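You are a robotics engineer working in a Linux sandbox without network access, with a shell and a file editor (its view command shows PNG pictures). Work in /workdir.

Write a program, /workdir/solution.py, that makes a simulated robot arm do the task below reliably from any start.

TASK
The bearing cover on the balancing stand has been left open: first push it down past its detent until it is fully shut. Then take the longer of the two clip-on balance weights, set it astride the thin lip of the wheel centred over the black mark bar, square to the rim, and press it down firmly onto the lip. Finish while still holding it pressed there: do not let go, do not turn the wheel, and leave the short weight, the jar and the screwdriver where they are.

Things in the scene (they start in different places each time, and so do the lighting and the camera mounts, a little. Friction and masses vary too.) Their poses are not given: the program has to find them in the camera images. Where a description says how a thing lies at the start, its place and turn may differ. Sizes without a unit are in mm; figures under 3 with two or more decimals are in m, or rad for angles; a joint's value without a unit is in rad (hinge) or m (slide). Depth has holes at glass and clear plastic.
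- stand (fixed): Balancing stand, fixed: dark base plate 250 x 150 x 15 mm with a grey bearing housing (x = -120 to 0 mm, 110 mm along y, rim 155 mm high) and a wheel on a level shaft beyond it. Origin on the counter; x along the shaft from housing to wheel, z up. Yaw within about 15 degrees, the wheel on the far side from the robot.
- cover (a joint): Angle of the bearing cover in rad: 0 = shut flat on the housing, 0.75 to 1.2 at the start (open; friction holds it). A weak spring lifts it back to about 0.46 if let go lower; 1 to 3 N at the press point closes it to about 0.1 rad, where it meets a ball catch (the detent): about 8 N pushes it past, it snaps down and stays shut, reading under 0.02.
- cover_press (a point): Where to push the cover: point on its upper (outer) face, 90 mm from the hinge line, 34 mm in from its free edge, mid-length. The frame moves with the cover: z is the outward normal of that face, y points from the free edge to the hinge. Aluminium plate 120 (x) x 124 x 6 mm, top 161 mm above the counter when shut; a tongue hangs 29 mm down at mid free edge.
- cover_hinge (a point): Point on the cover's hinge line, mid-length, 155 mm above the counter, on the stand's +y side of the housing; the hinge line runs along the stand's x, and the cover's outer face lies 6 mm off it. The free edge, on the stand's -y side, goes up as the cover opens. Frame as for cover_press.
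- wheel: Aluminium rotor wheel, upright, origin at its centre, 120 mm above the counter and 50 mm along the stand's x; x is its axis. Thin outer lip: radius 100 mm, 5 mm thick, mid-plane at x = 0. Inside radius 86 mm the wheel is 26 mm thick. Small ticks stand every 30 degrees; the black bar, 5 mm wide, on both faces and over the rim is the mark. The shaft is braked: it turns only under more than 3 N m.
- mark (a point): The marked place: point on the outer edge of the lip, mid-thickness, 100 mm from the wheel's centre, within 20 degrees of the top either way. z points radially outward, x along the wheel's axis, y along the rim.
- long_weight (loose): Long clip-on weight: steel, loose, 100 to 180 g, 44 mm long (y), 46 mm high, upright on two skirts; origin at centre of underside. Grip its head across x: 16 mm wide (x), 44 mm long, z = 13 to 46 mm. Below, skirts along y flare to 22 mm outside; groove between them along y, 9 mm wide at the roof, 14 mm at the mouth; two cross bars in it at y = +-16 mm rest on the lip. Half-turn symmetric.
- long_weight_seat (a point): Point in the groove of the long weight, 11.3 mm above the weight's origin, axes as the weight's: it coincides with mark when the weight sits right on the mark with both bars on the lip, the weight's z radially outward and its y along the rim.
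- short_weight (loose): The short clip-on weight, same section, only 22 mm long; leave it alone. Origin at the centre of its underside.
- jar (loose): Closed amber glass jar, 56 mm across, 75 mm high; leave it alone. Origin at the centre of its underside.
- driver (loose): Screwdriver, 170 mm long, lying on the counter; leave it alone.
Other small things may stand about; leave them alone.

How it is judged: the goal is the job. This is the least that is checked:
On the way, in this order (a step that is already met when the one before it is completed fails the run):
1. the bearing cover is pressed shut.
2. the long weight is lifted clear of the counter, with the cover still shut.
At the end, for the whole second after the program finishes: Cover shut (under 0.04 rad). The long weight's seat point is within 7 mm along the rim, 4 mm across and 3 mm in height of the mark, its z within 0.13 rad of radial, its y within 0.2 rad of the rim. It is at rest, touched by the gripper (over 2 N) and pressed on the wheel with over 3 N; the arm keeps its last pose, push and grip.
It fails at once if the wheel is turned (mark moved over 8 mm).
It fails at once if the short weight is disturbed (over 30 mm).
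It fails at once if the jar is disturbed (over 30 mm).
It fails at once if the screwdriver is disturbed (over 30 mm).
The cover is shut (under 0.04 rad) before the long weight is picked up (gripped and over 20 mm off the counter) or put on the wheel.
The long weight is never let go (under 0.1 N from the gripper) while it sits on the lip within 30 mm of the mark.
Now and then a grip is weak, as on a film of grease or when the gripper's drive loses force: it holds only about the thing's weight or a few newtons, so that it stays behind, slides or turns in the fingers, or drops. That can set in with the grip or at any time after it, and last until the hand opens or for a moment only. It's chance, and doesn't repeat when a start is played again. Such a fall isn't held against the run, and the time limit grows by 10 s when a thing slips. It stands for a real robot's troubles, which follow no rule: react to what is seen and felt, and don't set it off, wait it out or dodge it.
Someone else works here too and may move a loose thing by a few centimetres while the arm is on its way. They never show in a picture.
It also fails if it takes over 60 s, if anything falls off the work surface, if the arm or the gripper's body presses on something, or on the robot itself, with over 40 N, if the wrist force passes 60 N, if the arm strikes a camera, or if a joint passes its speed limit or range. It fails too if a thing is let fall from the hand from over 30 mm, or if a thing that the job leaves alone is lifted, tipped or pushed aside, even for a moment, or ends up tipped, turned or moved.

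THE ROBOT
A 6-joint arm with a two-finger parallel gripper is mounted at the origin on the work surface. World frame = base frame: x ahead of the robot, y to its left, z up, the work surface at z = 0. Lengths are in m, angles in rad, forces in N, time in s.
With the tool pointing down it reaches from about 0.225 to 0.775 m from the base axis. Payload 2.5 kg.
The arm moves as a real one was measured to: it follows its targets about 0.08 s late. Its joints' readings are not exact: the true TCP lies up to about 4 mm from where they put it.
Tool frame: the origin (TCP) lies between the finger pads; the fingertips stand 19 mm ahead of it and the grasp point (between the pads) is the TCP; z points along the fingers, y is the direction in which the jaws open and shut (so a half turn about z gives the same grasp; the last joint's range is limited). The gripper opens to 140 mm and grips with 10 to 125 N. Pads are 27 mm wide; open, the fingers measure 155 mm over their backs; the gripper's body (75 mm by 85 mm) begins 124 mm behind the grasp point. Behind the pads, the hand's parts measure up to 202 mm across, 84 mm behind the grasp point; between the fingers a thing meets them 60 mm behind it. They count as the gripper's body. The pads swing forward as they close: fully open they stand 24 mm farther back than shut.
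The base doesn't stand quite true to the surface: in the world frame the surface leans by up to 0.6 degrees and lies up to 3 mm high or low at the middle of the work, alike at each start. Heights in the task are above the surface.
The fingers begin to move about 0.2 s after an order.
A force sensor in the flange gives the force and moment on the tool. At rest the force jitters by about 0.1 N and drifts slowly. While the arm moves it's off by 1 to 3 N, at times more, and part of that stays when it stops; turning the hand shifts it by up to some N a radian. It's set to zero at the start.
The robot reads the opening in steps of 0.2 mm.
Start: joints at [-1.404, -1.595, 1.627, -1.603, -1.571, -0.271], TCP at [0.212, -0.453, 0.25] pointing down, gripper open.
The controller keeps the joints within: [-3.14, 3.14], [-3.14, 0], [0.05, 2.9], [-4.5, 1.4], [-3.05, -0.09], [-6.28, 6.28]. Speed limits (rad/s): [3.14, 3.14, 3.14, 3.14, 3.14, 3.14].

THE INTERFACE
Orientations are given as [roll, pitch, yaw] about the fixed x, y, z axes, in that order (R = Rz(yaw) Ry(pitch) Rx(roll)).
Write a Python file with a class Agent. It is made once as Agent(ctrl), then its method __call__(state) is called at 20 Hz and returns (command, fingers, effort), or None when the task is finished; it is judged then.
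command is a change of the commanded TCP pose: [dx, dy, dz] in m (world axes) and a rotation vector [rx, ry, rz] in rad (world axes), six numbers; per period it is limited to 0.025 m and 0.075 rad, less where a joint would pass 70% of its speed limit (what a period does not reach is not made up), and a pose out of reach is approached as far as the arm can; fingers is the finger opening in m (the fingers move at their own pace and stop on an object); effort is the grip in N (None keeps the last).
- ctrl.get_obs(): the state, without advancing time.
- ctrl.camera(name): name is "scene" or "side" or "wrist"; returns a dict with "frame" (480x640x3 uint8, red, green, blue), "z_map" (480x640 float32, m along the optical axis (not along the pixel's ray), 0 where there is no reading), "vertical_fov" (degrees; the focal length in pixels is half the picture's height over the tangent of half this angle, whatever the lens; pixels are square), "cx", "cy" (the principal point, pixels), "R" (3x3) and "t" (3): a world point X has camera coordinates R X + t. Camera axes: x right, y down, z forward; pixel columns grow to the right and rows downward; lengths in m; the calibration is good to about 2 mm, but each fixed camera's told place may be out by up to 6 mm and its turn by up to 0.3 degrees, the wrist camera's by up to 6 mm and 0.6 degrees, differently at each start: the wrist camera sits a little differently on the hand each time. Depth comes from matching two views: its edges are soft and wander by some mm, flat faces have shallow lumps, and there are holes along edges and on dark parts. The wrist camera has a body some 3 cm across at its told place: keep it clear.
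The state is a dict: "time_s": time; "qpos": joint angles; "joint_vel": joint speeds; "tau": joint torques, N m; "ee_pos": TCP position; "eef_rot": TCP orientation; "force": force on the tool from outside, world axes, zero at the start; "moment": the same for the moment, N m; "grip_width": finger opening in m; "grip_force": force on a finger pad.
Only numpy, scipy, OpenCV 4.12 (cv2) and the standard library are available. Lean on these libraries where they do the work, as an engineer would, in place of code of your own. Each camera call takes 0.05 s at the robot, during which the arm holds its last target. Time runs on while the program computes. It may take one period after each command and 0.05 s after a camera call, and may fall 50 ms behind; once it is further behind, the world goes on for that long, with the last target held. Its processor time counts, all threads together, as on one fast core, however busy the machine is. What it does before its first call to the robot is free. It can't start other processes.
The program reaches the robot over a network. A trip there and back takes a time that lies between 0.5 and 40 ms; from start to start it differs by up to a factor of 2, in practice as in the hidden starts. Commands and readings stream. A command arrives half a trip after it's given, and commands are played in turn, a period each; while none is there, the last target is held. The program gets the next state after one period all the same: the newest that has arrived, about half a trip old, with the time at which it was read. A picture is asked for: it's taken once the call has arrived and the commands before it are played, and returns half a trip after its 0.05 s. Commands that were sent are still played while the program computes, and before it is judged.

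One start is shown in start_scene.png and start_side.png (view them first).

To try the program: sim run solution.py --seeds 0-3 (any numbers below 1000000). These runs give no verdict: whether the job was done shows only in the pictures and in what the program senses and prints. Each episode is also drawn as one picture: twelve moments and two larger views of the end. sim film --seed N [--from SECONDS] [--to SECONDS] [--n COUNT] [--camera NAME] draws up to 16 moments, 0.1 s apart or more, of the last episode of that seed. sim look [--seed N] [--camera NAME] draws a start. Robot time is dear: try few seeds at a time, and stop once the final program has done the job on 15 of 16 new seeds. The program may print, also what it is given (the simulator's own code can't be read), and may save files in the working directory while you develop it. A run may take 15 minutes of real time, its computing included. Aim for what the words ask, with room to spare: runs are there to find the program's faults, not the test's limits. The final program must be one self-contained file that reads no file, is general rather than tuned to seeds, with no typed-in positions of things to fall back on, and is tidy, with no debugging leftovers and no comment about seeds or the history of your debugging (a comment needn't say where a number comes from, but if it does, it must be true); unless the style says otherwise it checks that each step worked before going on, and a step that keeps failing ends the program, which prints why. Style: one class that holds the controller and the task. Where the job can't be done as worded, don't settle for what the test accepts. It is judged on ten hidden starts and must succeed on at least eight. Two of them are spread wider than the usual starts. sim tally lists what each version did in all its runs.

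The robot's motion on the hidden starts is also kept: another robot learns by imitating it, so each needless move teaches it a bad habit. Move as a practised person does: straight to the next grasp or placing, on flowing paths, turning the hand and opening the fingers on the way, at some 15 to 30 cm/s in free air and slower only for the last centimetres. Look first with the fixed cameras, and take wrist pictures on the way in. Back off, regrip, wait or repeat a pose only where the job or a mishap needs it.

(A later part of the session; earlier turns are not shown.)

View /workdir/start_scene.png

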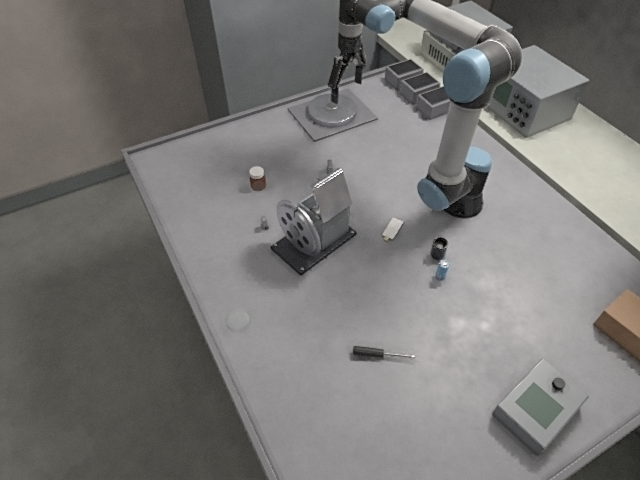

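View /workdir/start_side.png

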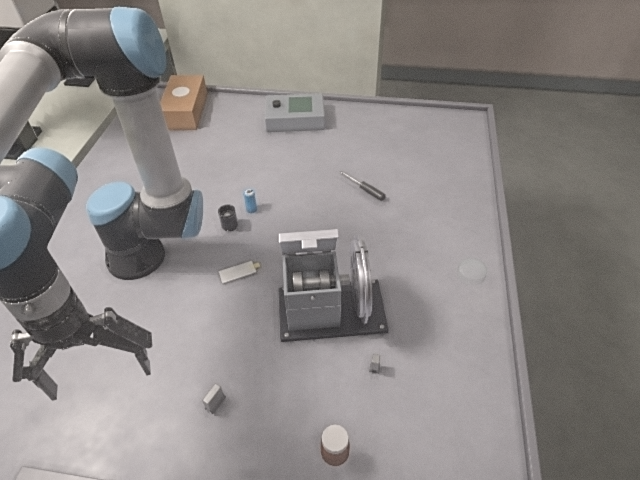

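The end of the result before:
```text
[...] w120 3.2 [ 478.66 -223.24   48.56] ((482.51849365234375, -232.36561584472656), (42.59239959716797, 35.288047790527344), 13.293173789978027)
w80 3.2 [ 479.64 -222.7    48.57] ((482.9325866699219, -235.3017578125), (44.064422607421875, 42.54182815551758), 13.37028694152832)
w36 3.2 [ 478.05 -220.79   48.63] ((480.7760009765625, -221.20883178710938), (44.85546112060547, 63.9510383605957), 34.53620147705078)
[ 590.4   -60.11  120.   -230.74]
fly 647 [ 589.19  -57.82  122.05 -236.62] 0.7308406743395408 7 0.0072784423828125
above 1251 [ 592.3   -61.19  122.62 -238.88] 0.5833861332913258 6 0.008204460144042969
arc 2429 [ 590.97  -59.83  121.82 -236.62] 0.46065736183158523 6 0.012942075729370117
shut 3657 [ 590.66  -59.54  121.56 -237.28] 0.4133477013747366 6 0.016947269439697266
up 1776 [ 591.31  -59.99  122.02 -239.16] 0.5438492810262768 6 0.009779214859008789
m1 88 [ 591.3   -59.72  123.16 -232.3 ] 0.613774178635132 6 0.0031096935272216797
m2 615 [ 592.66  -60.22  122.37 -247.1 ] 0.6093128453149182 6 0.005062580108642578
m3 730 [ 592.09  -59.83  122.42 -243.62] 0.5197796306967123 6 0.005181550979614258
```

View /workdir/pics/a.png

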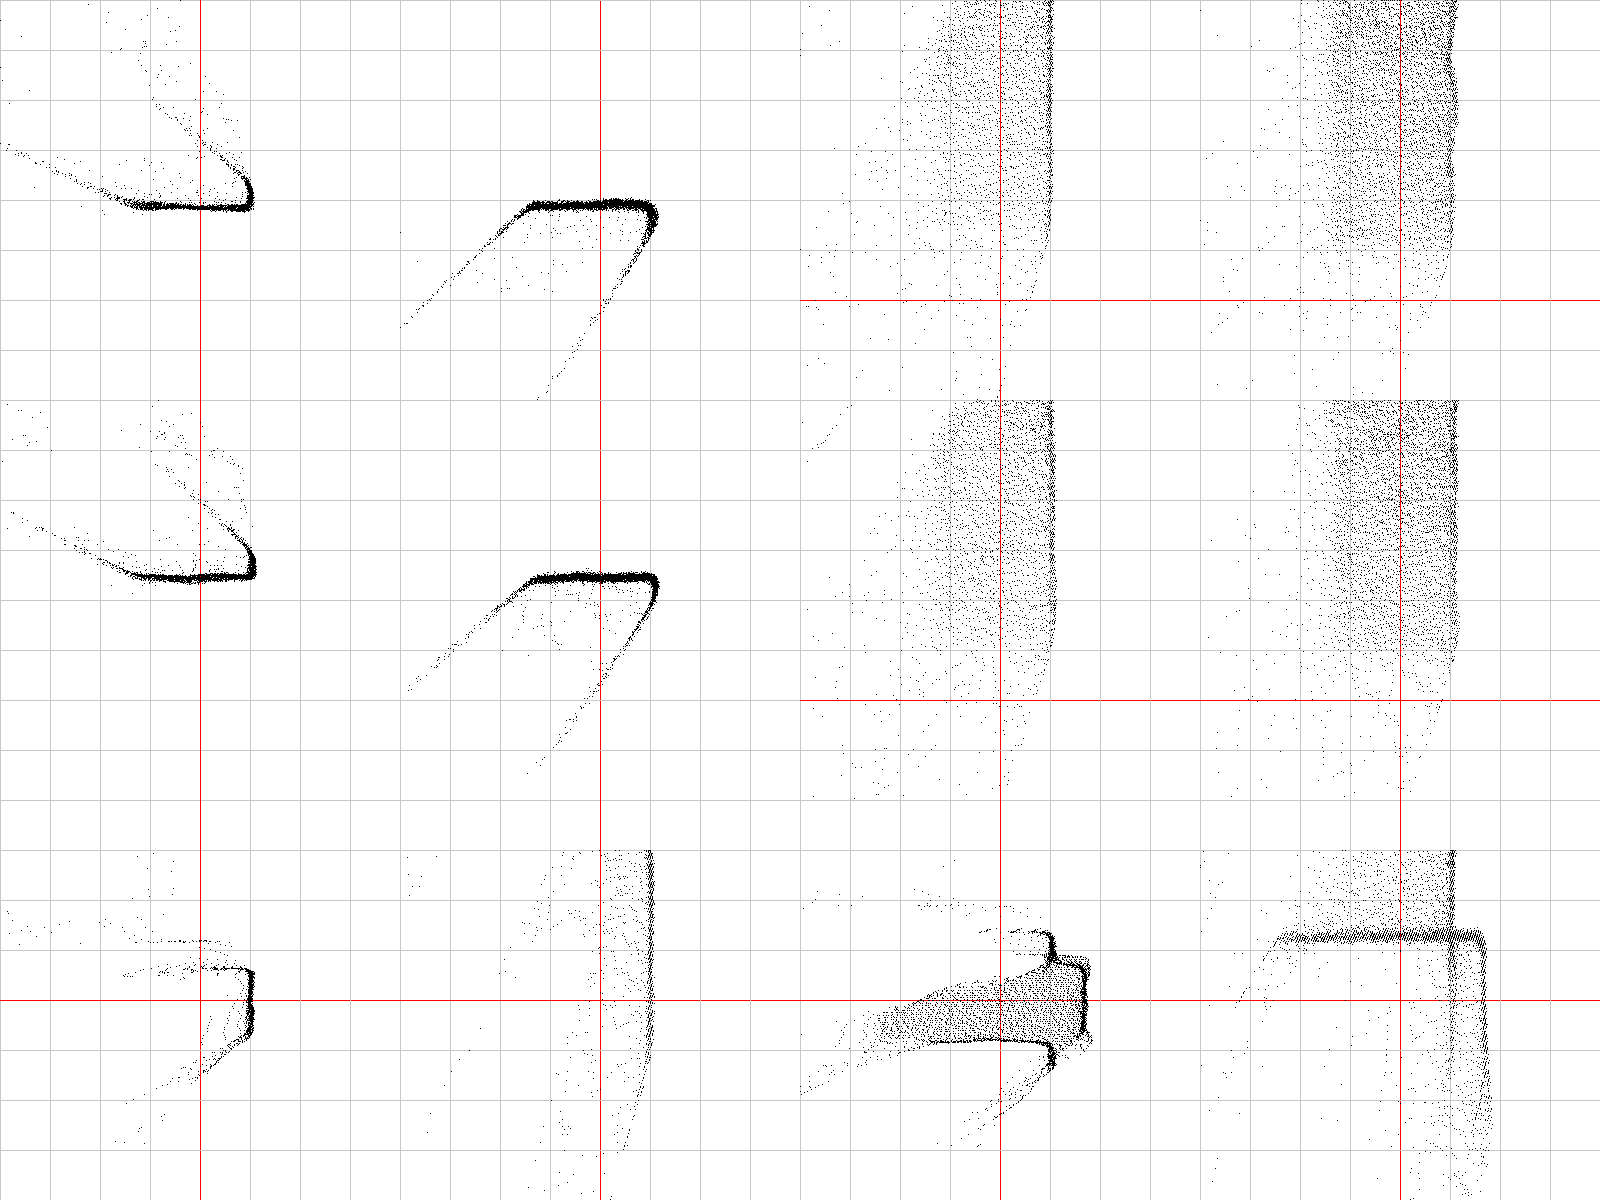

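```bash
cd /workdir; cat > solution.py <<'E'
"""Shut the bearing cover, then hold the long balance weight pressed on the wheel's mark.

A hand pose is [x, y, z, pitch, yaw]. The hand frame has its origin at the TCP, x towards
the wrist camera, y along the jaws' travel and z up the fingers, so that pitch 0 points
the tool straight down. The weight's frame here has x along its length and z to its head.
"""
from collections import deque

import cv2
import numpy as np
from scipy import ndimage
from scipy.optimize import least_squares
from scipy.spatial.transform import Rotation

PERIOD = 0.05
FAST, NEAR, ENTER, TOUCH = 0.27, 0.12, 0.02, 0.008      # speeds, m/s
TURN_RATE = 1.2
BLEND = np.hanning(9)[1:-1] / np.hanning(9).sum()       # rounds corners, starts and stops
UP = np.array([0.0, 0.0, 1.0])

TIP, PAD_HALF = 0.019, 0.0135
OPENING, GRIP_FORCE = 0.042, 70.0
COVER_FORCE, PRESS_FORCE = 14.0, 12.0
STIFFNESS = 17000.0                                     # arm against a hard thing, N/m
TRIES = 4

HINGE = np.array([-0.06, 0.062, 0.155])                 # in the stand's frame
HUB = np.array([0.05, 0.0, 0.12])
COVER_TOP, LIP_RADIUS = 0.161, 0.1
SEAT, HEAD_TOP = 0.0113, 0.046
GRIP_HEIGHT = 0.014 + TIP                               # fingertips just above the skirts


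def turn(yaw, pitch=0.0, roll=0.0):
    return Rotation.from_euler("xyz", [roll, pitch, yaw]).as_matrix()


def nearest_half_turn(yaw, to):
    return to + (yaw - to + np.pi / 2) % np.pi - np.pi / 2


def solid(*excess):
    """Signed distance to a box or cylinder, from the excess over each of its half sizes."""
    excess = np.array(excess)
    return np.linalg.norm(np.maximum(excess, 0), axis=0) + np.minimum(excess.max(axis=0), 0)


def box(points, centre, half):
    return solid(*(np.abs(points - centre) - half).T)


def wheel_distance(points):
    """Signed distance to the wheel, for points in the stand's frame."""
    x, y, z = (points - HUB).T
    x, radius = np.abs(x), np.hypot(y, z)
    return np.minimum(solid(x - 0.0025, radius - LIP_RADIUS), solid(x - 0.013, radius - 0.086))


def stand_distance(points, cover_angle=0.0):
    """Signed distance to wheel, housing and cover, for points in the stand's frame."""
    housing = box(points, [-0.06, 0, 0.0775], [0.06, 0.055, 0.0775])
    cover = box((points - HINGE) @ turn(0, 0, -cover_angle), [0, -0.062, 0.003], [0.06, 0.062, 0.003])
    return np.minimum.reduce([wheel_distance(points), housing, cover])


def weight_distance(points):
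    """Signed distance to the long weight, for points in its frame."""
    x, y, z = points.T
    x, y = np.abs(x) - 0.022, np.abs(y)
    head = solid(x, y - 0.008, np.abs(z - 0.0295) - 0.0165)
    skirts = solid(x, np.abs(y - 0.009 + 0.21 * z) - 0.002, np.abs(z - 0.007) - 0.007)
    return np.minimum(head, skirts)


def fit(distance, start, scale, noise):
    """Robust fit of a shape's parameters; also gives the share of points that lie on it."""
    result = least_squares(distance, start, x_scale=scale, loss="cauchy", f_scale=noise,
                           ftol=1e-3, xtol=1e-5, gtol=None, max_nfev=20)
    return result.x, np.mean(np.abs(result.fun) < 1.5 * noise)


def thin(points, count):
    return points[::max(1, len(points) // count)]


class Agent:
    def __init__(self, ctrl):
        self.ctrl = ctrl
        self.state = None
        self.job = self.task()
        self.route = deque()                # waypoints ahead: (pose, speed)
        self.lead = None                    # pose that runs along the route
        self.trail = deque(maxlen=len(BLEND))
        self.commanded = None               # blend of the lead's last poses
        self.fingers = 0.14
        self.rays = {}
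        self.mount = None                   # wrist camera's told turn and place in the hand
        self.mount_error = np.zeros(3)
        self.stand = None                   # x, y, z, yaw
        self.cover_angle = None
        self.mark_angle = None              # from the top, towards the stand's -y
        self.weight = None                  # x, y, z, yaw of its underside

    def __call__(self, state):
        self.state = state
        if self.commanded is None:
            self.commanded = self.measured()
            self.halt()
        try:
            next(self.job)
        except StopIteration:
            return None
        except RuntimeError as reason:
            print(f"Giving up: {reason}")
            return None
        return self.next_command(), self.fingers, GRIP_FORCE

    # ------------------------------------------------------------------ motion

    def measured(self):
        _, pitch, yaw = self.state["eef_rot"]
        if self.commanded is not None:
            yaw += 2 * np.pi * np.round((self.commanded[4] - yaw) / (2 * np.pi))
        return np.r_[self.state["ee_pos"], pitch, yaw]

    def next_command(self):
        time_left = PERIOD
        while self.route and time_left > 0:
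            pose, speed = self.route[0]
            step = pose - self.lead
            time = max(np.linalg.norm(step[:3]) / speed, np.linalg.norm(step[3:]) / TURN_RATE)
            if time <= time_left:
                self.lead = self.route.popleft()[0]
            else:
                self.lead = self.lead + step * time_left / time
            time_left -= time
        self.trail.append(self.lead)
        old, new = self.commanded, BLEND @ np.array(self.trail)
        self.commanded = new
        rotation = Rotation.from_matrix(turn(new[4], new[3]) @ turn(old[4], old[3]).T)
        return np.r_[new[:3] - old[:3], rotation.as_rotvec()]

    def go(self, pose, speed=FAST, via=()):
        """Add a move to the route; the hand turns evenly along the positions in via."""
        start = self.route[-1][0] if self.route else self.lead
        places = np.array([start[:3], *via, pose[:3]])
        lengths = np.cumsum(np.linalg.norm(np.diff(places, axis=0), axis=1) + 1e-9)
        for place, share in zip(places[1:], lengths / lengths[-1]):
            self.route.append((np.r_[place, start[3:] + share * (pose[3:] - start[3:])], speed))

    def halt(self, pose=None):
        """Drop the route and stop at once, at the given or the last commanded pose."""
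        self.route.clear()
        self.lead = self.commanded if pose is None else pose
        self.trail.extend([self.lead] * len(BLEND))

    def wait(self, seconds):
        for _ in range(round(seconds / PERIOD)):
            yield

    def follow(self, until=lambda: False):
        """Run the route until the condition holds (True) or the arm has come to rest (False)."""
        idle = 0
        while idle < len(BLEND) + 3:
            if until():
                return True
            idle = 0 if self.route else idle + 1
            yield
        return until()

    def within(self, pose, distance):
        return np.linalg.norm(self.state["ee_pos"] - pose[:3]) < distance

    @staticmethod
    def backed(pose, distance):
        """The pose drawn back along the fingers."""
        return pose + np.r_[distance * turn(pose[4], pose[3])[:, 2], 0, 0]

    # ------------------------------------------------------------------ seeing

    def look(self, name):
        """Take a picture, and add the world point of each pixel to it."""
        view = dict(self.ctrl.camera(name))
        focal = 240 / np.tan(np.radians(view["vertical_fov"]) / 2)
        view["K"] = np.array([[focal, 0, view["cx"]], [0, focal, view["cy"]], [0, 0, 1]])
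        if name not in self.rays:
            row, column = np.mgrid[:480, :640]
            pixels = np.dstack([column, row, np.ones_like(row)])
            self.rays[name] = (pixels @ np.linalg.inv(view["K"]).T).astype(np.float32)
        axes = view["R"].T
        view["eye"] = -axes @ view["t"]
        view["valid"] = view["z_map"] > 0
        local = self.rays[name] * view["z_map"][..., None]
        if name == "wrist":
            if self.mount is None:
                pose = self.measured()
                hand = turn(pose[4], pose[3])
                self.mount = hand.T @ axes, hand.T @ (view["eye"] - pose[:3])
            hand = axes @ self.mount[0].T
            view["eye"] += hand @ self.mount_error
            view["in_hand"] = cv2.transform(local, np.c_[self.mount[0], self.mount[1] + self.mount_error])
        view["points"] = cv2.transform(local, np.c_[axes, view["eye"]])
        return view

    def calibrate_wrist_camera(self):
        """Find how far the camera sits from its told place, from the open pads' faces."""
        view = self.look("wrist")
        points = view["in_hand"][view["valid"]]
        points = points[(points[:, 2] > 0.02) & (points[:, 2] < 0.055)]
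        half = self.state["grip_width"] / 2
        faces = []
        for side in (-1, 1):
            pad = points[(np.abs(points[:, 0]) < 0.025) & (np.abs(points[:, 1] - side * half) < 0.02)]
            if len(pad) < 200:
                raise RuntimeError("the wrist camera does not see the finger pads")
            front = np.percentile(pad[:, 0], 92)
            faces.append([front, np.median(pad[np.abs(pad[:, 0] - front + PAD_HALF) < 0.008, 1])])
        self.mount_error[:2] = [PAD_HALF, 0] - np.mean(faces, axis=0)

    @staticmethod
    def level(view):
        """A fixed camera's points, with z as the height above the counter."""
        points = view["points"].copy()
        flat = points[::6, ::6][view["valid"][::6, ::6]]
        flat = flat[(np.abs(flat[:, 2]) < 0.025) & (np.hypot(flat[:, 0], flat[:, 1]) < 0.9) & (flat[:, 0] > 0.1)]
        terms = np.c_[flat[:, :2], np.ones(len(flat))]
        inliers = np.ones(len(flat), bool)
        for tolerance in (0.008, 0.005, 0.004):
            plane = np.linalg.lstsq(terms[inliers], flat[inliers, 2], rcond=None)[0]
            inliers = np.abs(terms @ plane - flat[:, 2]) < tolerance
        points[..., 2] -= points[..., 0] * plane[0] + points[..., 1] * plane[1] + plane[2]
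        return points

    def to_stand(self, points, stand=None):
        stand = self.stand if stand is None else stand
        return (points - stand[:3]) @ turn(stand[3])

    def from_stand(self, points):
        return self.stand[:3] + np.asarray(points) @ turn(self.stand[3]).T

    def find_stand(self, points):
        """Fit the stand and its cover's angle to the tall things in reach that are not the arm."""
        reach = np.hypot(points[:, 0], points[:, 1])
        from_hand = np.linalg.norm(points[:, :2] - self.state["ee_pos"][:2], axis=1)
        points = points[(points[:, 2] > 0.09) & (points[:, 2] < 0.3) & (points[:, 0] > 0.22)
                        & (reach < 0.9) & (from_hand > 0.15)]
        if len(points) < 300:
            return False
        middle = np.median(points[:, :2], axis=0)
        points = thin(points[np.linalg.norm(points[:, :2] - middle, axis=1) < 0.2], 600)
        found, share = fit(lambda p: stand_distance(self.to_stand(points, np.r_[p[:2], 0, p[2]]), p[3]),
                           [middle[0] + 0.03, middle[1], 0, 0.95], [1, 1, 10, 10], 0.004)
        self.stand, self.cover_angle = np.r_[found[:2], 0, found[2]], found[3]
        return share > 0.55

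    def spot_weights(self, view, points):
        """Grey blobs of about the long weight's size in a fixed camera's view, likeliest first."""
        reach = np.hypot(points[..., 0], points[..., 1])
        mask = view["valid"] & (points[..., 2] > 0.02) & (reach > 0.2) & (reach < 0.85) & (points[..., 0] > 0)
        counter = np.median(view["frame"][::8, ::8][np.abs(points[::8, ::8, 2]) < 0.005], axis=0)
        labels, _ = ndimage.label(mask, np.ones((3, 3)))
        spots = []
        for label, window in enumerate(ndimage.find_objects(labels), 1):
            blob = labels[window] == label
            if not 60 < blob.sum() < 600:
                continue
            body = points[window][blob]
            height = np.percentile(body[:, 2], 95)
            top = body[body[:, 2] > height - 0.014, :2]
            spread, axes = np.linalg.eigh(np.cov(top.T))
            size = np.r_[height, np.sqrt(12 * np.abs(spread))]
            colour = np.median(view["frame"][window][blob], axis=0) / counter
            misfit = np.r_[(size - [HEAD_TOP, 0.017, 0.042]) / [0.003, 0.004, 0.005],
                           np.ptp(colour) / 0.06, max(0, 0.75 - colour.mean()) / 0.08]
            spots.append((np.linalg.norm(misfit), np.r_[top.mean(axis=0), 0, np.arctan2(axes[1, 1], axes[0, 1])]))
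        return [place for misfit, place in sorted(spots, key=lambda spot: spot[0]) if misfit < 6]

    def survey(self):
        """Find the stand and the long weight with the fixed cameras."""
        for _ in range(TRIES):
            views = [self.look("side"), self.look("scene")]
            clouds = [self.level(view) for view in views]
            spots = self.spot_weights(views[0], clouds[0]) or self.spot_weights(views[1], clouds[1])
            points = np.vstack([cloud[::2, ::2][view["valid"][::2, ::2]] for view, cloud in zip(views, clouds)])
            if self.find_stand(points) and spots:
                self.weight = spots[0]
                return
        raise RuntimeError("the fixed cameras do not show the stand and the long weight")

    @staticmethod
    def beyond_hand(view):
        """Mask of the wrist pixels that show the scene, well clear of the fingers' blurred edges."""
        hand = view["valid"] & (view["in_hand"][..., 2] > -TIP - 0.003)
        return view["valid"] & (cv2.dilate(hand.astype(np.uint8), np.ones((9, 9))) == 0)

    def refine_stand(self, view):
        """Fit the wheel in a wrist picture, and set the stand's pose by it."""
        points = view["points"][::3, ::3][self.beyond_hand(view)[::3, ::3]]
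        local = self.to_stand(points)
        points = thin(points[(wheel_distance(local) < 0.015) & (local[:, 2] > 0.13)], 700)
        if len(points) < 200:
            return False
        found, share = fit(lambda p: wheel_distance(self.to_stand(points, p)), self.stand, [1, 1, 1, 10], 0.001)
        if share > 0.6:
            self.stand = found
        return share > 0.6

    def find_mark(self, view):
        """Find the black bar on the wheel's lip and shoulder in a wrist picture."""
        angles = np.arange(-0.55, 0.55, 0.0025)
        tracks = [(0, 0.1), (-0.0015, 0.1), (-0.0025, 0.096), (-0.0025, 0.091), (-0.006, 0.086), (-0.01, 0.086)]
        points = np.array([HUB + np.c_[np.full_like(angles, x), -r * np.sin(angles), r * np.cos(angles)]
                           for x, r in tracks])
        pixels = (self.from_stand(points) - view["eye"]) @ view["R"].T @ view["K"].T
        pixels = (pixels[..., :2] / pixels[..., 2:]).astype(np.float32)
        grey = cv2.cvtColor(view["frame"], cv2.COLOR_RGB2GRAY)
        shade = cv2.remap(grey, pixels, None, cv2.INTER_LINEAR, borderMode=cv2.BORDER_REPLICATE)
        shade = ndimage.uniform_filter1d(np.log(shade + 5.0).mean(axis=0), 20)
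        contrast = np.minimum(shade[:-60], shade[60:]) - shade[30:-30]
        self.mark_angle = angles[30 + contrast.argmax()]
        self.contrast = contrast.max()
        return contrast.max() > 0.2

    def cover_height(self, view):
        """Height of the cover near its free edge, in the stand's frame."""
        local = self.to_stand(view["points"][::3, ::3][self.beyond_hand(view)[::3, ::3]])
        face = local[box(local, [-0.06, -0.03, 0.2], [0.05, 0.015, 0.06]) < 0]
        return np.median(face[:, 2]) if len(face) > 30 else np.inf

    def find_weight(self, view, radius):
        """Fit the long weight among the things within a radius of where it is thought to be."""
        points = view["points"][::2, ::2]
        near = self.beyond_hand(view)[::2, ::2] & (np.linalg.norm(points[..., :2] - self.weight[:2], axis=2) < radius)
        low = near & (np.abs(points[..., 2]) < 0.012)
        if low.sum() < 100:
            return None
        floor = np.median(points[low][:, 2])
        labels, _ = ndimage.label(near & (points[..., 2] > floor + 0.008), np.ones((3, 3)))
        best, best_share = None, 0.7
        for label, window in enumerate(ndimage.find_objects(labels), 1):
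            body = points[window][labels[window] == label]
            if len(body) < 60:
                continue
            height = np.percentile(body[:, 2], 85)
            if abs(height - floor - HEAD_TOP) > 0.005:
                continue
            top = body[np.abs(body[:, 2] - height) < 0.003, :2]
            spread, axes = np.linalg.eigh(np.cov(top.T))
            if abs(np.sqrt(12 * spread[1]) - 0.042) > 0.007:
                continue
            body = thin(body, 400)
            found, share = fit(lambda p: weight_distance((body - p[:3]) @ turn(p[3])),
                               np.r_[top.mean(axis=0), floor, np.arctan2(axes[1, 1], axes[0, 1])],
                               [1, 1, 1, 50], 0.001)
            self.dbg = share, np.sqrt(12 * spread), found[:2] - top.mean(axis=0)
            if share > best_share:
                best, best_share = found, share
        return best

    def find_held_weight(self, view):
        """The weight's underside in the hand frame and its pitch there, or None."""
        slab = view["valid"] & (np.abs(view["in_hand"][..., 1]) < 0.005)
        points, world = view["in_hand"][slab], view["points"][slab]
        points = points[(box(points, [0, 0, -0.01], [0.05, 0.01, 0.04]) < 0)
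                        & (wheel_distance(self.to_stand(world)) > 0.004)]
        if len(points) < 200:
            return None
        points = thin(points, 400)
        for pitch in (0, 0.5, -0.5):
            start = turn(0, pitch) @ [0, 0, -GRIP_HEIGHT]
            found, share = fit(lambda p: weight_distance((points - [p[0], 0, p[1]]) @ turn(0, p[2])),
                               [start[0], start[2], pitch], [1, 1, 50], 0.001)
            self.dbg = share
            if share > 0.7:
                return np.array([found[0], 0, found[1]]), found[2]
        return None

    # ------------------------------------------------------------------ the cover

    def cover_pose(self, angle):
        """The pose at which the shut fingertips' front edge touches the cover at this angle."""
        edge = HINGE + turn(0, 0, -angle) @ [0, -0.098, 0.006]
        return np.r_[self.from_stand(edge + [0, PAD_HALF, TIP]), 0, self.stand[3] - np.pi / 2]

    def shut_cover(self):
        self.fingers = 0.0
        for attempt in range(TRIES):
            first = self.cover_angle + 0.22
            start = self.cover_pose(first)
            over_edge = HINGE + turn(0, 0, -self.cover_angle) @ [0, -0.124, 0.006] + [0, -0.02, TIP + 0.04]
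            crest = self.from_stand(over_edge)
            self.go(np.r_[crest, start[3:]])
            self.go(start, 0.2, via=[np.r_[start[:2], crest[2] - 0.01]])
            for angle in np.linspace(first, 0.2, 7)[1:]:
                self.go(self.cover_pose(angle), NEAR)
            shut = self.cover_pose(0)
            self.go(self.cover_pose(0.075), 0.04)
            self.go(self.backed(shut, -0.012), 0.011)
            yield from self.follow(lambda: self.within(start, 0.04))
            free = self.state["force"][2]
            pressed = yield from self.follow(lambda: self.state["force"][2] - free > COVER_FORCE + 4 * attempt)
            self.halt()
            yield from self.wait(0.1)
            touched = self.state["ee_pos"][2] - TIP

            above = self.backed(shut, 0.07)
            self.go(above, 0.2)
            yield from self.follow(lambda: self.within(above, 0.02))
            view = self.look("wrist")
            if not self.refine_stand(view):
                continue
            height = self.cover_height(view)
            if pressed and abs(height - COVER_TOP) < 0.003:
                # The fingertips felt the face that the camera now sees: that gives its error in height.
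                error = touched - self.stand[2] - height
                found = self.find_mark(view)
                self.mount_error[2] += error
                self.stand[2] += error
                if not found:
                    raise RuntimeError("no mark")
                return
            self.cover_angle = 0.55
        raise RuntimeError("the cover does not stay shut")

    # ------------------------------------------------------------------ the weight

    def gate(self, place, other, height):
        """Where the way from a place on the counter to another over the stand must be at height."""
        near, far = self.to_stand(np.array([place[:3], other[:3]]))[:, 1]
        share = np.clip((-0.14 - near) / max(far - near, 1e-6), 0, 1)
        return np.r_[place[:2] + share * (other[:2] - place[:2]), height]

    def grasp_pose(self):
        yaw = nearest_half_turn(self.weight[3], self.lead[4])
        return np.r_[self.weight[:3] + GRIP_HEIGHT * UP, 0, yaw]

    def pick_weight(self):
        self.fingers = OPENING
        high = self.backed(self.grasp_pose(), 0.13)
        self.go(high, via=[self.gate(high, self.lead, self.stand[2] + 0.255)])
        self.go(self.backed(high, -0.03), NEAR)
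        yield from self.follow(lambda: self.within(high, 0.02))
        found = self.find_weight(self.look("wrist"), 0.1)
        if found is None:
            raise RuntimeError("no weight")
        self.weight = found
        for _ in range(TRIES):
            grasp = self.grasp_pose()
            hover = self.backed(grasp, 0.047)
            self.route.clear()
            self.go(hover, NEAR)
            yield from self.follow(lambda: self.within(hover, 0.012))
            found = self.find_weight(self.look("wrist"), 0.08)
            if found is None:
                raise RuntimeError("no weight at hover")
            self.weight = found
            if np.linalg.norm(found[:2] - grasp[:2]) < 0.006:
                break
        grasp = self.grasp_pose()
        self.go(self.backed(grasp, 0.035), 0.08)
        self.go(grasp, 0.08)
        yield from self.follow(lambda: self.within(grasp, 0.012))
        self.fingers = 0.0
        for _ in range(30):
            yield
            if self.state["grip_force"] > 0.6 * GRIP_FORCE:
                break

    def holding(self):
        return 0.011 < self.state["grip_width"] < 0.021

    def seat_pose(self, underside, pitch):
        """The hand pose that seats the weight on the mark, for this lie of it in the hand."""
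        yaw, angle = self.stand[3] - np.pi / 2, self.mark_angle
        target = self.from_stand(HUB) + turn(yaw, angle) @ [0, 0, LIP_RADIUS - SEAT]
        return np.r_[target - turn(yaw, angle - pitch) @ underside, angle - pitch, yaw]

    def centre_on_lip(self, view):
        """Correct the stand's place along its shaft from a wrist picture straight over the lip."""
        local = self.to_stand(view["points"][::3, ::3][self.beyond_hand(view)[::3, ::3]])
        local = thin(local[(wheel_distance(local) < 0.005) & (local[:, 2] > 0.17)], 400)
        if len(local) > 100:
            shift, share = fit(lambda p: wheel_distance(local - [p[0], 0, p[1]]), [1e-3, 1e-3], 1, 0.001)
            print("lip shift", shift, share)
            if share > 0.6:
                self.stand[:3] = self.from_stand([shift[0], 0, shift[1]])

    def place_weight(self):
        radial = np.r_[turn(self.stand[3] - np.pi / 2, self.mark_angle)[:, 2], 0, 0]
        hover = self.seat_pose(-GRIP_HEIGHT * UP, 0) + 0.04 * radial
        lifted = self.backed(self.lead, 0.07)
        self.go(lifted, 0.2)
        self.go(hover, via=[self.gate(lifted, hover, self.stand[2] + 0.29)])
        yield from self.follow(lambda: self.within(hover, 0.006) or not self.holding())
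        if not self.holding():
            yield from self.wait(1)
            self.look("wrist"), self.look("side")
            raise RuntimeError("lost")
        view = self.look("wrist")
        held = self.find_held_weight(view)
        print("held", held, self.dbg)
        self.centre_on_lip(view)
        seat = self.seat_pose(*held)
        self.go(seat + 0.015 * radial, 0.07)
        self.go(seat + 0.002 * radial, ENTER)
        self.go(seat - 0.006 * radial, TOUCH)
        free = self.state["force"].copy()
        push = lambda: (self.state["force"] - free) @ radial[:3]
        yield from self.follow(lambda: push() > 4)
        self.halt()
        yield from self.wait(0.15)
        for _ in range(20):
            self.halt(self.lead - radial * np.clip(0.2 * (PRESS_FORCE - push()) / STIFFNESS, -0.0003, 0.0003))
            yield
        view = self.look("wrist")
        held = self.find_held_weight(view)
        print("end", held, self.dbg, "force", self.state["force"] - free, push())
        print("err", (self.measured() - self.seat_pose(*held))[:3] @ turn(seat[4], seat[3]) * 1e3)

    def task(self):
        self.calibrate_wrist_camera()
        self.survey()
        yield from self.shut_cover()
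        print(self.mount_error, self.stand, self.mark_angle, self.contrast)
        yield from self.pick_weight()
        yield from self.place_weight()
E
cat > dev.py <<'E'
import pickle,time,numpy as np,traceback
exec(open('/workdir/solution.py').read())
np.set_printoptions(precision=4,suppress=True,linewidth=160)
Base=Agent
class Spy:
    def __init__(s,c,a): s.c=c; s.a=a
    def get_obs(s): return s.c.get_obs()
    def camera(s,n):
        v=s.c.camera(n); a=s.a
        a.pics.append(dict(v,name=n,st=a.state,stand=None if a.stand is None else a.stand.copy(),weight=a.weight,merr=a.mount_error.copy(),mount=a.mount)); return v
class Agent(Base):
    def __init__(s,c):
        s.pics=[]; s.log=[]; Base.__init__(s,Spy(c,s))
    def __call__(s,st):
        try: r=Base.__call__(s,st)
        except Exception: print(traceback.format_exc()); r=None
        s.log.append((st,s.commanded,s.fingers))
        if r is None or np.linalg.norm(st['force'])>45:
            if r is None: s.ctrl.camera('wrist'); s.ctrl.camera('side')
            pickle.dump((s.log,s.pics),open('/workdir/data/last.pkl','wb'))
        return r
E
cat > r.sh <<'E'
#!/bin/bash
p=${P:-dev.py}
for s in "$@"; do rm -f data/last.pkl; sim run $p --seeds $s | grep -v '^1 run'; [ -f data/last.pkl ] && mv data/last.pkl data/r$s.pkl; done; true
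E
chmod +x r.sh; ./r.sh 0 9
```

```text
seed 0: ran (14.36 s)
  peaks (forces smoothed over 0.04 s; joint_speed as a share of its limit): {'wrist_N': 25.52, 'joint_speed': 0.32}
  printed:
    [ 0.0034  0.0012 -0.0038] [ 0.5428 -0.0518 -0.0022 -0.2356] 0.28499999999998216 1.1148462755379893
    held (array([-0.0003,  0.    , -0.033 ]), np.float64(-0.005422600376781674)) 0.8951219512195122
    lip shift [ 0.0002 -0.0007] 0.8861111111111111
    end (array([-0.0004,  0.    , -0.033 ]), np.float64(-0.010901711288994854)) 0.920863309352518 force [-3.7217 -3.2134 10.9542] 11.635120253997718
    err [-0.2536  0.2015  0.1387]
seed 0 drawn, picture: /workdir/pics/film_21_0.png
seed 9: ran (15.11 s)
  peaks (forces smoothed over 0.04 s; joint_speed as a share of its limit): {'wrist_N': 26.64, 'joint_speed': 0.26}; upsets: ['long_weight was moved 22 mm at 6.9 s']
  printed:
    [ 0.0009  0.0022 -0.0004] [ 0.5579  0.0619 -0.0027  0.1381] 0.27999999999998226 0.6974999760746421
    held (array([ 0.0006,  0.    , -0.0324]), np.float64(0.0030866269220631605)) 0.929384965831435
    lip shift [-0.0013 -0.0007] 0.9398280802292264
    end (array([ 0.0009,  0.    , -0.0324]), np.float64(-0.0026010774027125636)) 0.9279279279279279 force [-1.7833 -4.1277 11.0933] 11.723322545724645
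    err [0.1074 0.1532 1.3005]
seed 9 drawn, picture: /workdir/pics/film_22_9.png
```

View /workdir/pics/film_22_9.png

```bash
cd /workdir; cat > lg.py <<'E'
import pickle,numpy as np,sys
log,pics=pickle.load(open(f'data/r{sys.argv[1]}.pkl','rb'))
a,b=float(sys.argv[2]),float(sys.argv[3]); k=int(sys.argv[4]) if len(sys.argv)>4 else 1
np.set_printoptions(precision=1,suppress=True,linewidth=150)
print([(p['name'],round(p['st']['time_s'],2)) for p in pics])
for i,(st,q,w) in enumerate(log):
    if a<=st['time_s']<=b and i%k==0:
        s0=log[max(i-1,0)][0]; v=np.linalg.norm(st['ee_pos']-s0['ee_pos'])/max(st['time_s']-s0['time_s'],1e-3)
        print('%.2f'%st['time_s'],st['ee_pos']*1e3,'v%3.0f'%(v*1e3),'yaw %.2f'%st['eef_rot'][2],st['force'],round(st['grip_width']*1e3,1),round(st['grip_force'],1))
E
python3 lg.py 9 0 16 2
```

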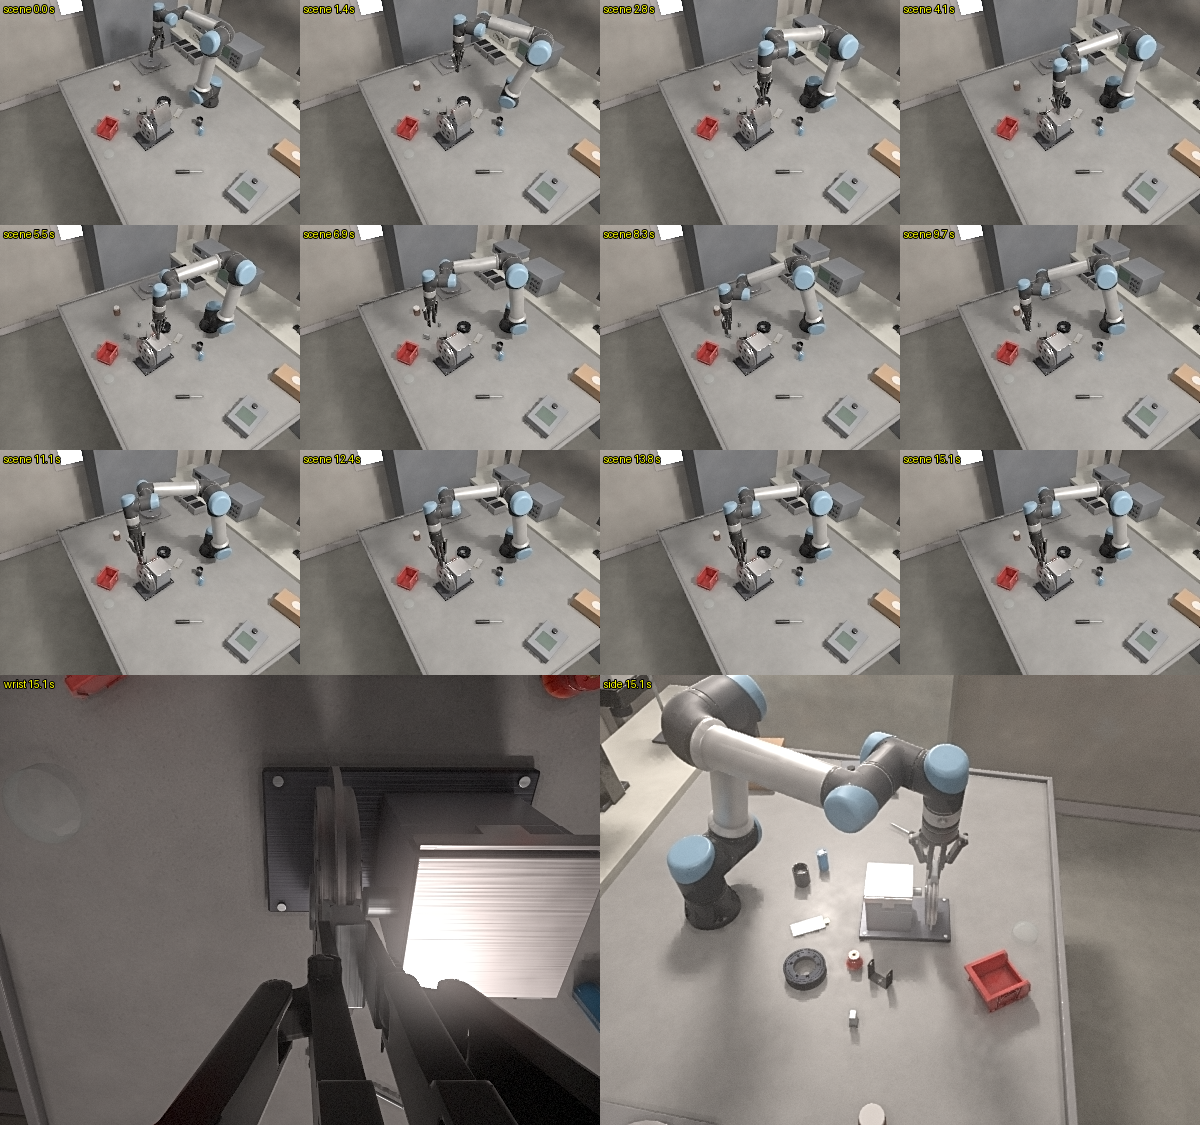

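```text
[('wrist', 0.0), ('side', 0.0), ('scene', 0.0), ('wrist', 5.72), ('wrist', 7.11), ('wrist', 7.88), ('wrist', 10.97), ('wrist', 13.55), ('wrist', 13.55), ('side', 13.55)]
0.00 [ 212.  -452.8  250.2] v  0 yaw -1.13 [0. 0. 0.] 140.1 0.0
0.33 [ 212.1 -452.7  250.2] v  3 yaw -1.13 [ 0.1  0.1 -0. ] 140.1 0.0
0.42 [ 213.6 -449.9  250.5] v 49 yaw -1.14 [-1.3 -2.1 -1. ] 140.1 0.0
0.53 [ 220.2 -438.7  252. ] v162 yaw -1.14 [-1.  -2.5 -1.6] 126.0 0.0
0.62 [ 232.  -418.7  255. ] v251 yaw -1.16 [-0.9 -0.8 -0.2] 101.0 0.0
0.72 [ 245.5 -395.9  258.4] v270 yaw -1.17 [-0.7 -0.3 -1.3] 75.9 0.0
0.82 [ 259.  -372.7  261.8] v270 yaw -1.18 [-0.   0.1 -0.2] 51.1 0.0
0.93 [ 272.6 -349.6  265.1] v270 yaw -1.20 [ 0.4  0.4 -1.2] 26.0 0.0
1.02 [ 286.1 -326.5  268.5] v270 yaw -1.21 [-0.  -0.1 -0.4] 1.6 0.0
1.12 [ 299.6 -303.4  271.8] v270 yaw -1.23 [ 0.  -0.9 -0.6] 0.0 0.0
1.23 [ 313.2 -280.2  275.1] v270 yaw -1.24 [-0.4  0.2 -1. ] 0.0 0.0
1.32 [ 326.7 -257.1  278.5] v270 yaw -1.26 [ 0.3 -0.7 -0.7] 0.0 0.0
1.43 [ 340.2 -234.   281.8] v270 yaw -1.27 [-1.1 -0.7 -0.9] 0.0 0.0
1.52 [ 353.7 -210.8  285.1] v270 yaw -1.29 [ 0.6 -1.4 -1. ] 0.0 0.0
1.62 [ 367.3 -187.7  288.4] v270 yaw -1.30 [-1.1 -1.6 -0.4] 0.0 0.0
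1.73 [ 380.8 -164.6  291.8] v270 yaw -1.32 [-1.4 -1.6 -0.7] 0.0 0.0
1.82 [ 394.3 -141.5  295.1] v270 yaw -1.33 [-0.4 -2.4  0.2] 0.0 0.0
1.93 [ 407.8 -118.4  298.5] v270 yaw -1.35 [ 0.4 -1.1 -0.2] 0.0 0.0
2.02 [421.3 -95.2 301.8] v270 yaw -1.36 [-0.2 -2.2  0.3] 0.0 0.0
2.12 [434.9 -72.1 305.1] v270 yaw -1.37 [-0.4  0.1 -1.1] 0.0 0.0
2.23 [448.4 -49.  308.5] v270 yaw -1.39 [ 0.3 -0.7  0.6] 0.0 0.0
2.33 [461.9 -25.9 311.8] v270 yaw -1.40 [-0.2 -0.9 -1.2] 0.0 0.0
2.42 [475.4  -2.8 315.2] v270 yaw -1.42 [-0.5 -1.2 -0.5] 0.0 0.0
2.52 [488.3  20.2 318.2] v262 yaw -1.43 [ 0.3 -1.4  0.7] 0.0 0.0
2.62 [497.   42.3 319.5] v229 yaw -1.44 [ 1.1 -1.6  0.6] 0.0 0.0
2.73 [499.1  63.  318.3] v204 yaw -1.45 [ 0.4 -0.6  0.3] 0.0 0.0
2.83 [497.3  82.6 315.4] v196 yaw -1.45 [-0.7 -0.8 -0.1] 0.0 0.0
2.92 [495.4  99.  309.8] v165 yaw -1.45 [0.  0.5 0.6] 0.0 0.0
3.02 [494.3 107.7 297.6] v156 yaw -1.45 [-0.8  0.2  0.8] 0.0 0.0
3.12 [494.  108.6 281.1] v166 yaw -1.45 [-0.5  0.2 -0.8] 0.0 0.0
3.23 [494.5 103.5 268.4] v128 yaw -1.45 [-0.5 -0.3 -1.3] 0.0 0.0
3.33 [495.7  94.3 261.3] v118 yaw -1.45 [-1.1 -1.2 -0.5] 0.0 0.0
3.42 [497.1  84.2 255.2] v118 yaw -1.45 [-0.5 -0.5  0.6] 0.0 0.4
3.52 [498.3  74.7 248.1] v119 yaw -1.45 [-0.6 -1.5  1.7] -0.0 0.7
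3.62 [499.4  66.2 239.9] v119 yaw -1.45 [-0.6 -0.6  2.4] -0.0 0.8
3.73 [500.4  58.7 230.6] v119 yaw -1.45 [-1.2 -2.3  2. ] -0.0 1.0
3.83 [501.2  52.4 220.5] v119 yaw -1.45 [-0.4 -2.4  1.9] -0.0 1.2
3.92 [501.8  47.4 210.2] v112 yaw -1.45 [-0.5 -3.   3.2] -0.0 1.3
4.03 [502.1  44.1 201.4] v 86 yaw -1.45 [ 0.1 -1.9  2.7] -0.0 1.4
4.12 [502.3  42.5 195.6] v 53 yaw -1.45 [ 0.1 -3.4  2.1] -0.0 1.4
4.22 [502.4  41.6 191.6] v 39 yaw -1.45 [-0.5 -3.5  3.1] -0.0 1.5
4.33 [502.6  41.  188.6] v 27 yaw -1.45 [-2.2 -2.5 10.4] 0.0 4.9
4.42 [502.6  40.8 187. ] v 15 yaw -1.45 [-2.7 -2.7  8.4] 0.0 4.2
4.53 [502.6  40.6 185.7] v 12 yaw -1.45 [-2.2 -3.8  7.1] 0.0 3.4
4.62 [502.6  40.5 184.5] v 12 yaw -1.45 [-1.3 -4.9  5.4] 0.0 2.6
4.72 [502.6  40.4 183.3] v 12 yaw -1.45 [-0.2 -5.   3.5] 0.0 1.6
4.83 [502.5  40.7 182. ] v 13 yaw -1.45 [ 0.  -2.1  0.8] -0.0 0.5
4.92 [502.4  40.9 180.7] v 13 yaw -1.45 [-0.8 -1.1  0.2] -0.0 0.0
5.03 [502.4  40.8 179.8] v  9 yaw -1.45 [-3.1 -0.8  9.8] 0.0 4.8
5.12 [502.6  40.8 179.5] v  3 yaw -1.45 [-9.   0.3 22.7] 0.0 11.4
5.22 [502.6  40.8 179.4] v  0 yaw -1.45 [-10.4   0.5  25. ] 0.0 12.5
5.33 [502.5  40.8 179.8] v  7 yaw -1.45 [-4.9 -0.6  9.5] 0.0 4.8
5.42 [502.1  40.8 184.1] v 66 yaw -1.45 [ 0.3 -1.2 -2.2] 0.0 0.0
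5.53 [502.2  40.7 198. ] v160 yaw -1.45 [-1.2 -1.4 -0.3] 0.0 0.0
5.62 [502.4  40.6 217.1] v197 yaw -1.45 [-0.7 -1.4  0.2] 0.0 0.0
5.72 [502.6  40.5 235.3] v171 yaw -1.45 [ 0.3 -3.   0.2] 0.0 0.0
5.91 [502.5  40.3 247.8] v 16 yaw -1.45 [-1.3 -1.  -1.9] 0.0 0.0
6.01 [503.9  37.4 249.9] v 52 yaw -1.44 [-0.6  0.4 -0.6] 0.0 0.0
6.11 [509.3  25.6 250.5] v161 yaw -1.43 [-1.  -0.1 -0.8] 14.0 0.0
6.21 [519.    4.4 250.9] v250 yaw -1.40 [-0.3  0.5 -1.6] 39.1 0.0
6.31 [530.1 -20.  251.3] v270 yaw -1.37 [-0.3 -0.7 -0.1] 42.1 0.0
6.41 [541.3 -44.6 251.6] v270 yaw -1.34 [-1.1 -0.1 -1.3] 42.1 0.0
6.51 [552.3 -68.6 249.7] v262 yaw -1.31 [1.7 0.9 0.2] 42.1 0.0
6.61 [562.5 -91.1 241.9] v259 yaw -1.28 [ 0.2 -0.  -0.8] 42.1 0.0
6.71 [ 571.9 -112.   228.7] v267 yaw -1.25 [ 0.  -0.4 -0.8] 42.1 0.0
6.81 [ 581.2 -132.4  213.8] v270 yaw -1.22 [-0.4 -0.3  0.1] 42.1 0.0
6.91 [ 590.5 -152.9  198.9] v270 yaw -1.19 [ 0.3 -0.4 -0.5] 42.1 0.0
7.01 [ 599.6 -173.1  183.9] v266 yaw -1.16 [-1.   0.2 -0.3] 42.1 0.0
7.11 [ 607.3 -190.4  169.3] v225 yaw -1.14 [ 0.8 -1.8 -1.9] 42.1 0.0
7.28 [ 612.  -200.8  153.8] v 46 yaw -1.12 [-0.3 -0.   0.7] 42.1 0.0
7.38 [ 612.3 -202.3  143.9] v115 yaw -1.12 [ 0.3 -1.2 -0.1] 42.1 0.0
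7.48 [ 610.6 -203.7  132.2] v118 yaw -1.10 [-0.6 -0.5 -0.7] 42.1 0.0
7.58 [ 607.7 -206.2  121. ] v119 yaw -1.07 [-0.4 -0.3 -0.3] 42.1 0.0
7.68 [ 604.4 -209.1  109.8] v120 yaw -1.04 [-0.4  0.2 -0.1] 42.1 0.0
7.78 [ 601.  -212.    98.7] v120 yaw -1.00 [-0.7  0.4 -0.6] 42.1 0.0
7.88 [ 597.8 -214.6   88.3] v108 yaw -0.97 [-0.7  0.4 -1.6] 42.1 0.0
8.07 [ 595.4 -216.7   80.2] v 13 yaw -0.95 [0.4 0.2 0.2] 42.1 0.0
8.17 [ 595.  -217.1   77.7] v 28 yaw -0.94 [-0.7  0.4  0.1] 42.1 0.0
8.27 [ 595.1 -216.7   73.6] v 49 yaw -0.94 [ 0.5 -0.1 -0. ] 42.1 0.0
8.37 [ 595.1 -216.2   66.7] v 74 yaw -0.93 [-0.3  0.2 -0.4] 42.1 0.0
8.47 [ 595.1 -215.9   58.7] v 81 yaw -0.93 [ 0.1  0.3 -0.5] 42.1 0.0
8.57 [ 595.1 -215.9   50.7] v 80 yaw -0.93 [-0.3  0.7 -0.6] 42.1 0.0
8.67 [ 595.1 -215.9   42.8] v 78 yaw -0.93 [ 0.2  0.6 -0.6] 42.1 0.0
8.77 [ 595.  -215.8   36.2] v 61 yaw -0.93 [-0.1  0.8 -0.5] 42.1 0.0
8.87 [ 595.  -215.8   32.7] v 27 yaw -0.93 [ 0.4  0.5 -1.2] 42.1 0.0
8.97 [ 595.  -215.8   31.9] v  3 yaw -0.93 [ 0.3  0.5 -0.7] 28.1 0.0
9.07 [ 595.2 -216.    32.2] v  7 yaw -0.93 [0.  0.1 1.3] 13.6 70.2
9.17 [ 595.2 -216.    32.2] v  1 yaw -0.93 [ 0.4  0.1 -0.1] 13.6 70.1
9.27 [ 594.8 -215.7   34.1] v 31 yaw -0.93 [-0.5  0.2 -3.6] 13.6 69.8
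9.37 [ 594.7 -215.6   43.6] v119 yaw -0.93 [ 0.3  1.  -4.4] 13.6 69.8
9.47 [ 594.8 -215.7   61. ] v187 yaw -0.93 [ 0.1 -0.7 -3.8] 13.6 69.8
9.57 [ 595.  -215.3   81.1] v202 yaw -0.93 [-0.4 -0.3 -2.2] 13.6 69.8
9.67 [ 595.4 -210.8  101.5] v214 yaw -0.94 [-0.1 -0.9 -2.8] 13.6 69.8
9.77 [ 596.3 -199.2  122.4] v249 yaw -0.97 [-0.3 -0.1 -2.1] 13.6 69.9
9.87 [ 597.6 -183.5  143.7] v269 yaw -1.01 [ 0.5 -1.4 -0.7] 13.6 69.9
9.97 [ 598.9 -167.   165.1] v270 yaw -1.05 [-0.3  0.5 -3.4] 13.6 69.9
10.07 [ 600.2 -150.5  186.5] v270 yaw -1.09 [-0.6 -0.5 -2.3] 13.6 69.9
10.17 [ 601.5 -134.   207.8] v270 yaw -1.13 [-0.8  0.  -1.5] 13.6 69.9
10.27 [ 602.7 -117.6  229.2] v270 yaw -1.17 [-0.  -0.6 -3.1] 13.6 69.9
10.37 [ 604.  -101.1  250.5] v269 yaw -1.21 [ 0.4 -0.6 -3. ] 13.6 69.9
10.47 [605.5 -83.8 269.7] v254 yaw -1.25 [-0.7 -0.5 -2.4] 13.6 69.9
10.57 [607.2 -63.2 280.8] v233 yaw -1.30 [-1.  -0.6 -1.1] 13.6 69.9
10.67 [609.  -38.5 281.6] v256 yaw -1.34 [-0.3 -2.  -3.9] 13.6 69.9
10.77 [610.8 -12.4 278.1] v263 yaw -1.38 [-1.  -1.8 -1.9] 13.6 69.9
10.87 [612.4   9.8 274.8] v205 yaw -1.41 [ 0.5 -0.9 -2.1] 13.6 69.9
10.97 [613.1  21.6 273. ] v 90 yaw -1.43 [-0.6 -0.3 -2.5] 13.6 69.9
11.15 [613.5  24.5 272.5] v  1 yaw -1.43 [-0.7 -1.8 -3. ] 13.6 69.9
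11.25 [613.5  24.7 271.8] v 12 yaw -1.43 [-0.3 -1.9 -2.7] 13.6 69.9
11.35 [613.2  25.6 268.5] v 41 yaw -1.43 [-0.7 -1.5 -2.8] 13.6 69.9
11.45 [612.6  27.4 262.7] v 66 yaw -1.43 [-0.7 -1.5 -2.4] 13.6 69.9
11.55 [612.   29.4 256.2] v 69 yaw -1.43 [-0.5 -1.8 -2.8] 13.6 69.9
11.65 [611.4  31.1 250.4] v 57 yaw -1.43 [-1.3 -1.9 -3.4] 13.6 69.9
11.75 [611.1  32.3 246.5] v 35 yaw -1.43 [-0.9 -1.4 -3.6] 13.6 69.9
11.85 [611.   32.9 244.2] v 21 yaw -1.43 [-1.  -1.5 -2.9] 13.6 69.9
11.95 [610.9  33.5 242.2] v 20 yaw -1.43 [-0.3 -1.8 -3.1] 13.6 69.9
12.05 [610.8  34.  240.3] v 20 yaw -1.43 [-0.7 -2.  -3. ] 13.6 69.9
12.15 [610.8  34.6 238.4] v 20 yaw -1.43 [-0.7 -0.9 -3. ] 13.6 69.9
12.25 [610.7  35.1 236.5] v 19 yaw -1.43 [-0.1 -1.3 -3.1] 13.6 69.9
12.35 [610.6  35.5 235. ] v 14 yaw -1.43 [-0.2 -1.1 -2.4] 13.6 69.9
12.45 [610.7  35.7 234.5] v  3 yaw -1.43 [-2.2 -3.5  6.2] 13.6 70.8
12.55 [610.8  35.7 234.4] v  0 yaw -1.43 [-2.5 -4.4  7.5] 13.6 71.0
12.65 [610.8  35.7 234.4] v  0 yaw -1.43 [-2.5 -4.2  7. ] 13.6 71.0
12.75 [610.8  35.7 234.4] v  1 yaw -1.43 [-2.  -4.1  7.5] 13.6 70.9
12.85 [610.8  35.7 234.4] v  0 yaw -1.43 [-2.2 -4.1  7.6] 13.6 71.0
12.95 [610.8  35.7 234.4] v  0 yaw -1.43 [-2.3 -4.   7.9] 13.6 71.0
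13.05 [610.8  35.7 234.4] v  0 yaw -1.43 [-2.5 -4.2  8.2] 13.6 71.0
13.15 [610.8  35.7 234.4] v  0 yaw -1.43 [-2.4 -4.3  8.3] 13.6 71.0
13.25 [610.8  35.7 234.3] v  0 yaw -1.43 [-2.5 -4.6  8.2] 13.6 71.0
13.35 [610.8  35.7 234.3] v  0 yaw -1.43 [-2.4 -4.4  8.5] 13.6 71.0
13.45 [610.8  35.7 234.3] v  0 yaw -1.43 [-2.3 -4.4  8.7] 13.6 71.1
13.55 [610.8  35.7 234.3] v  0 yaw -1.43 [-2.3 -4.4  8.6] 13.6 71.1
```

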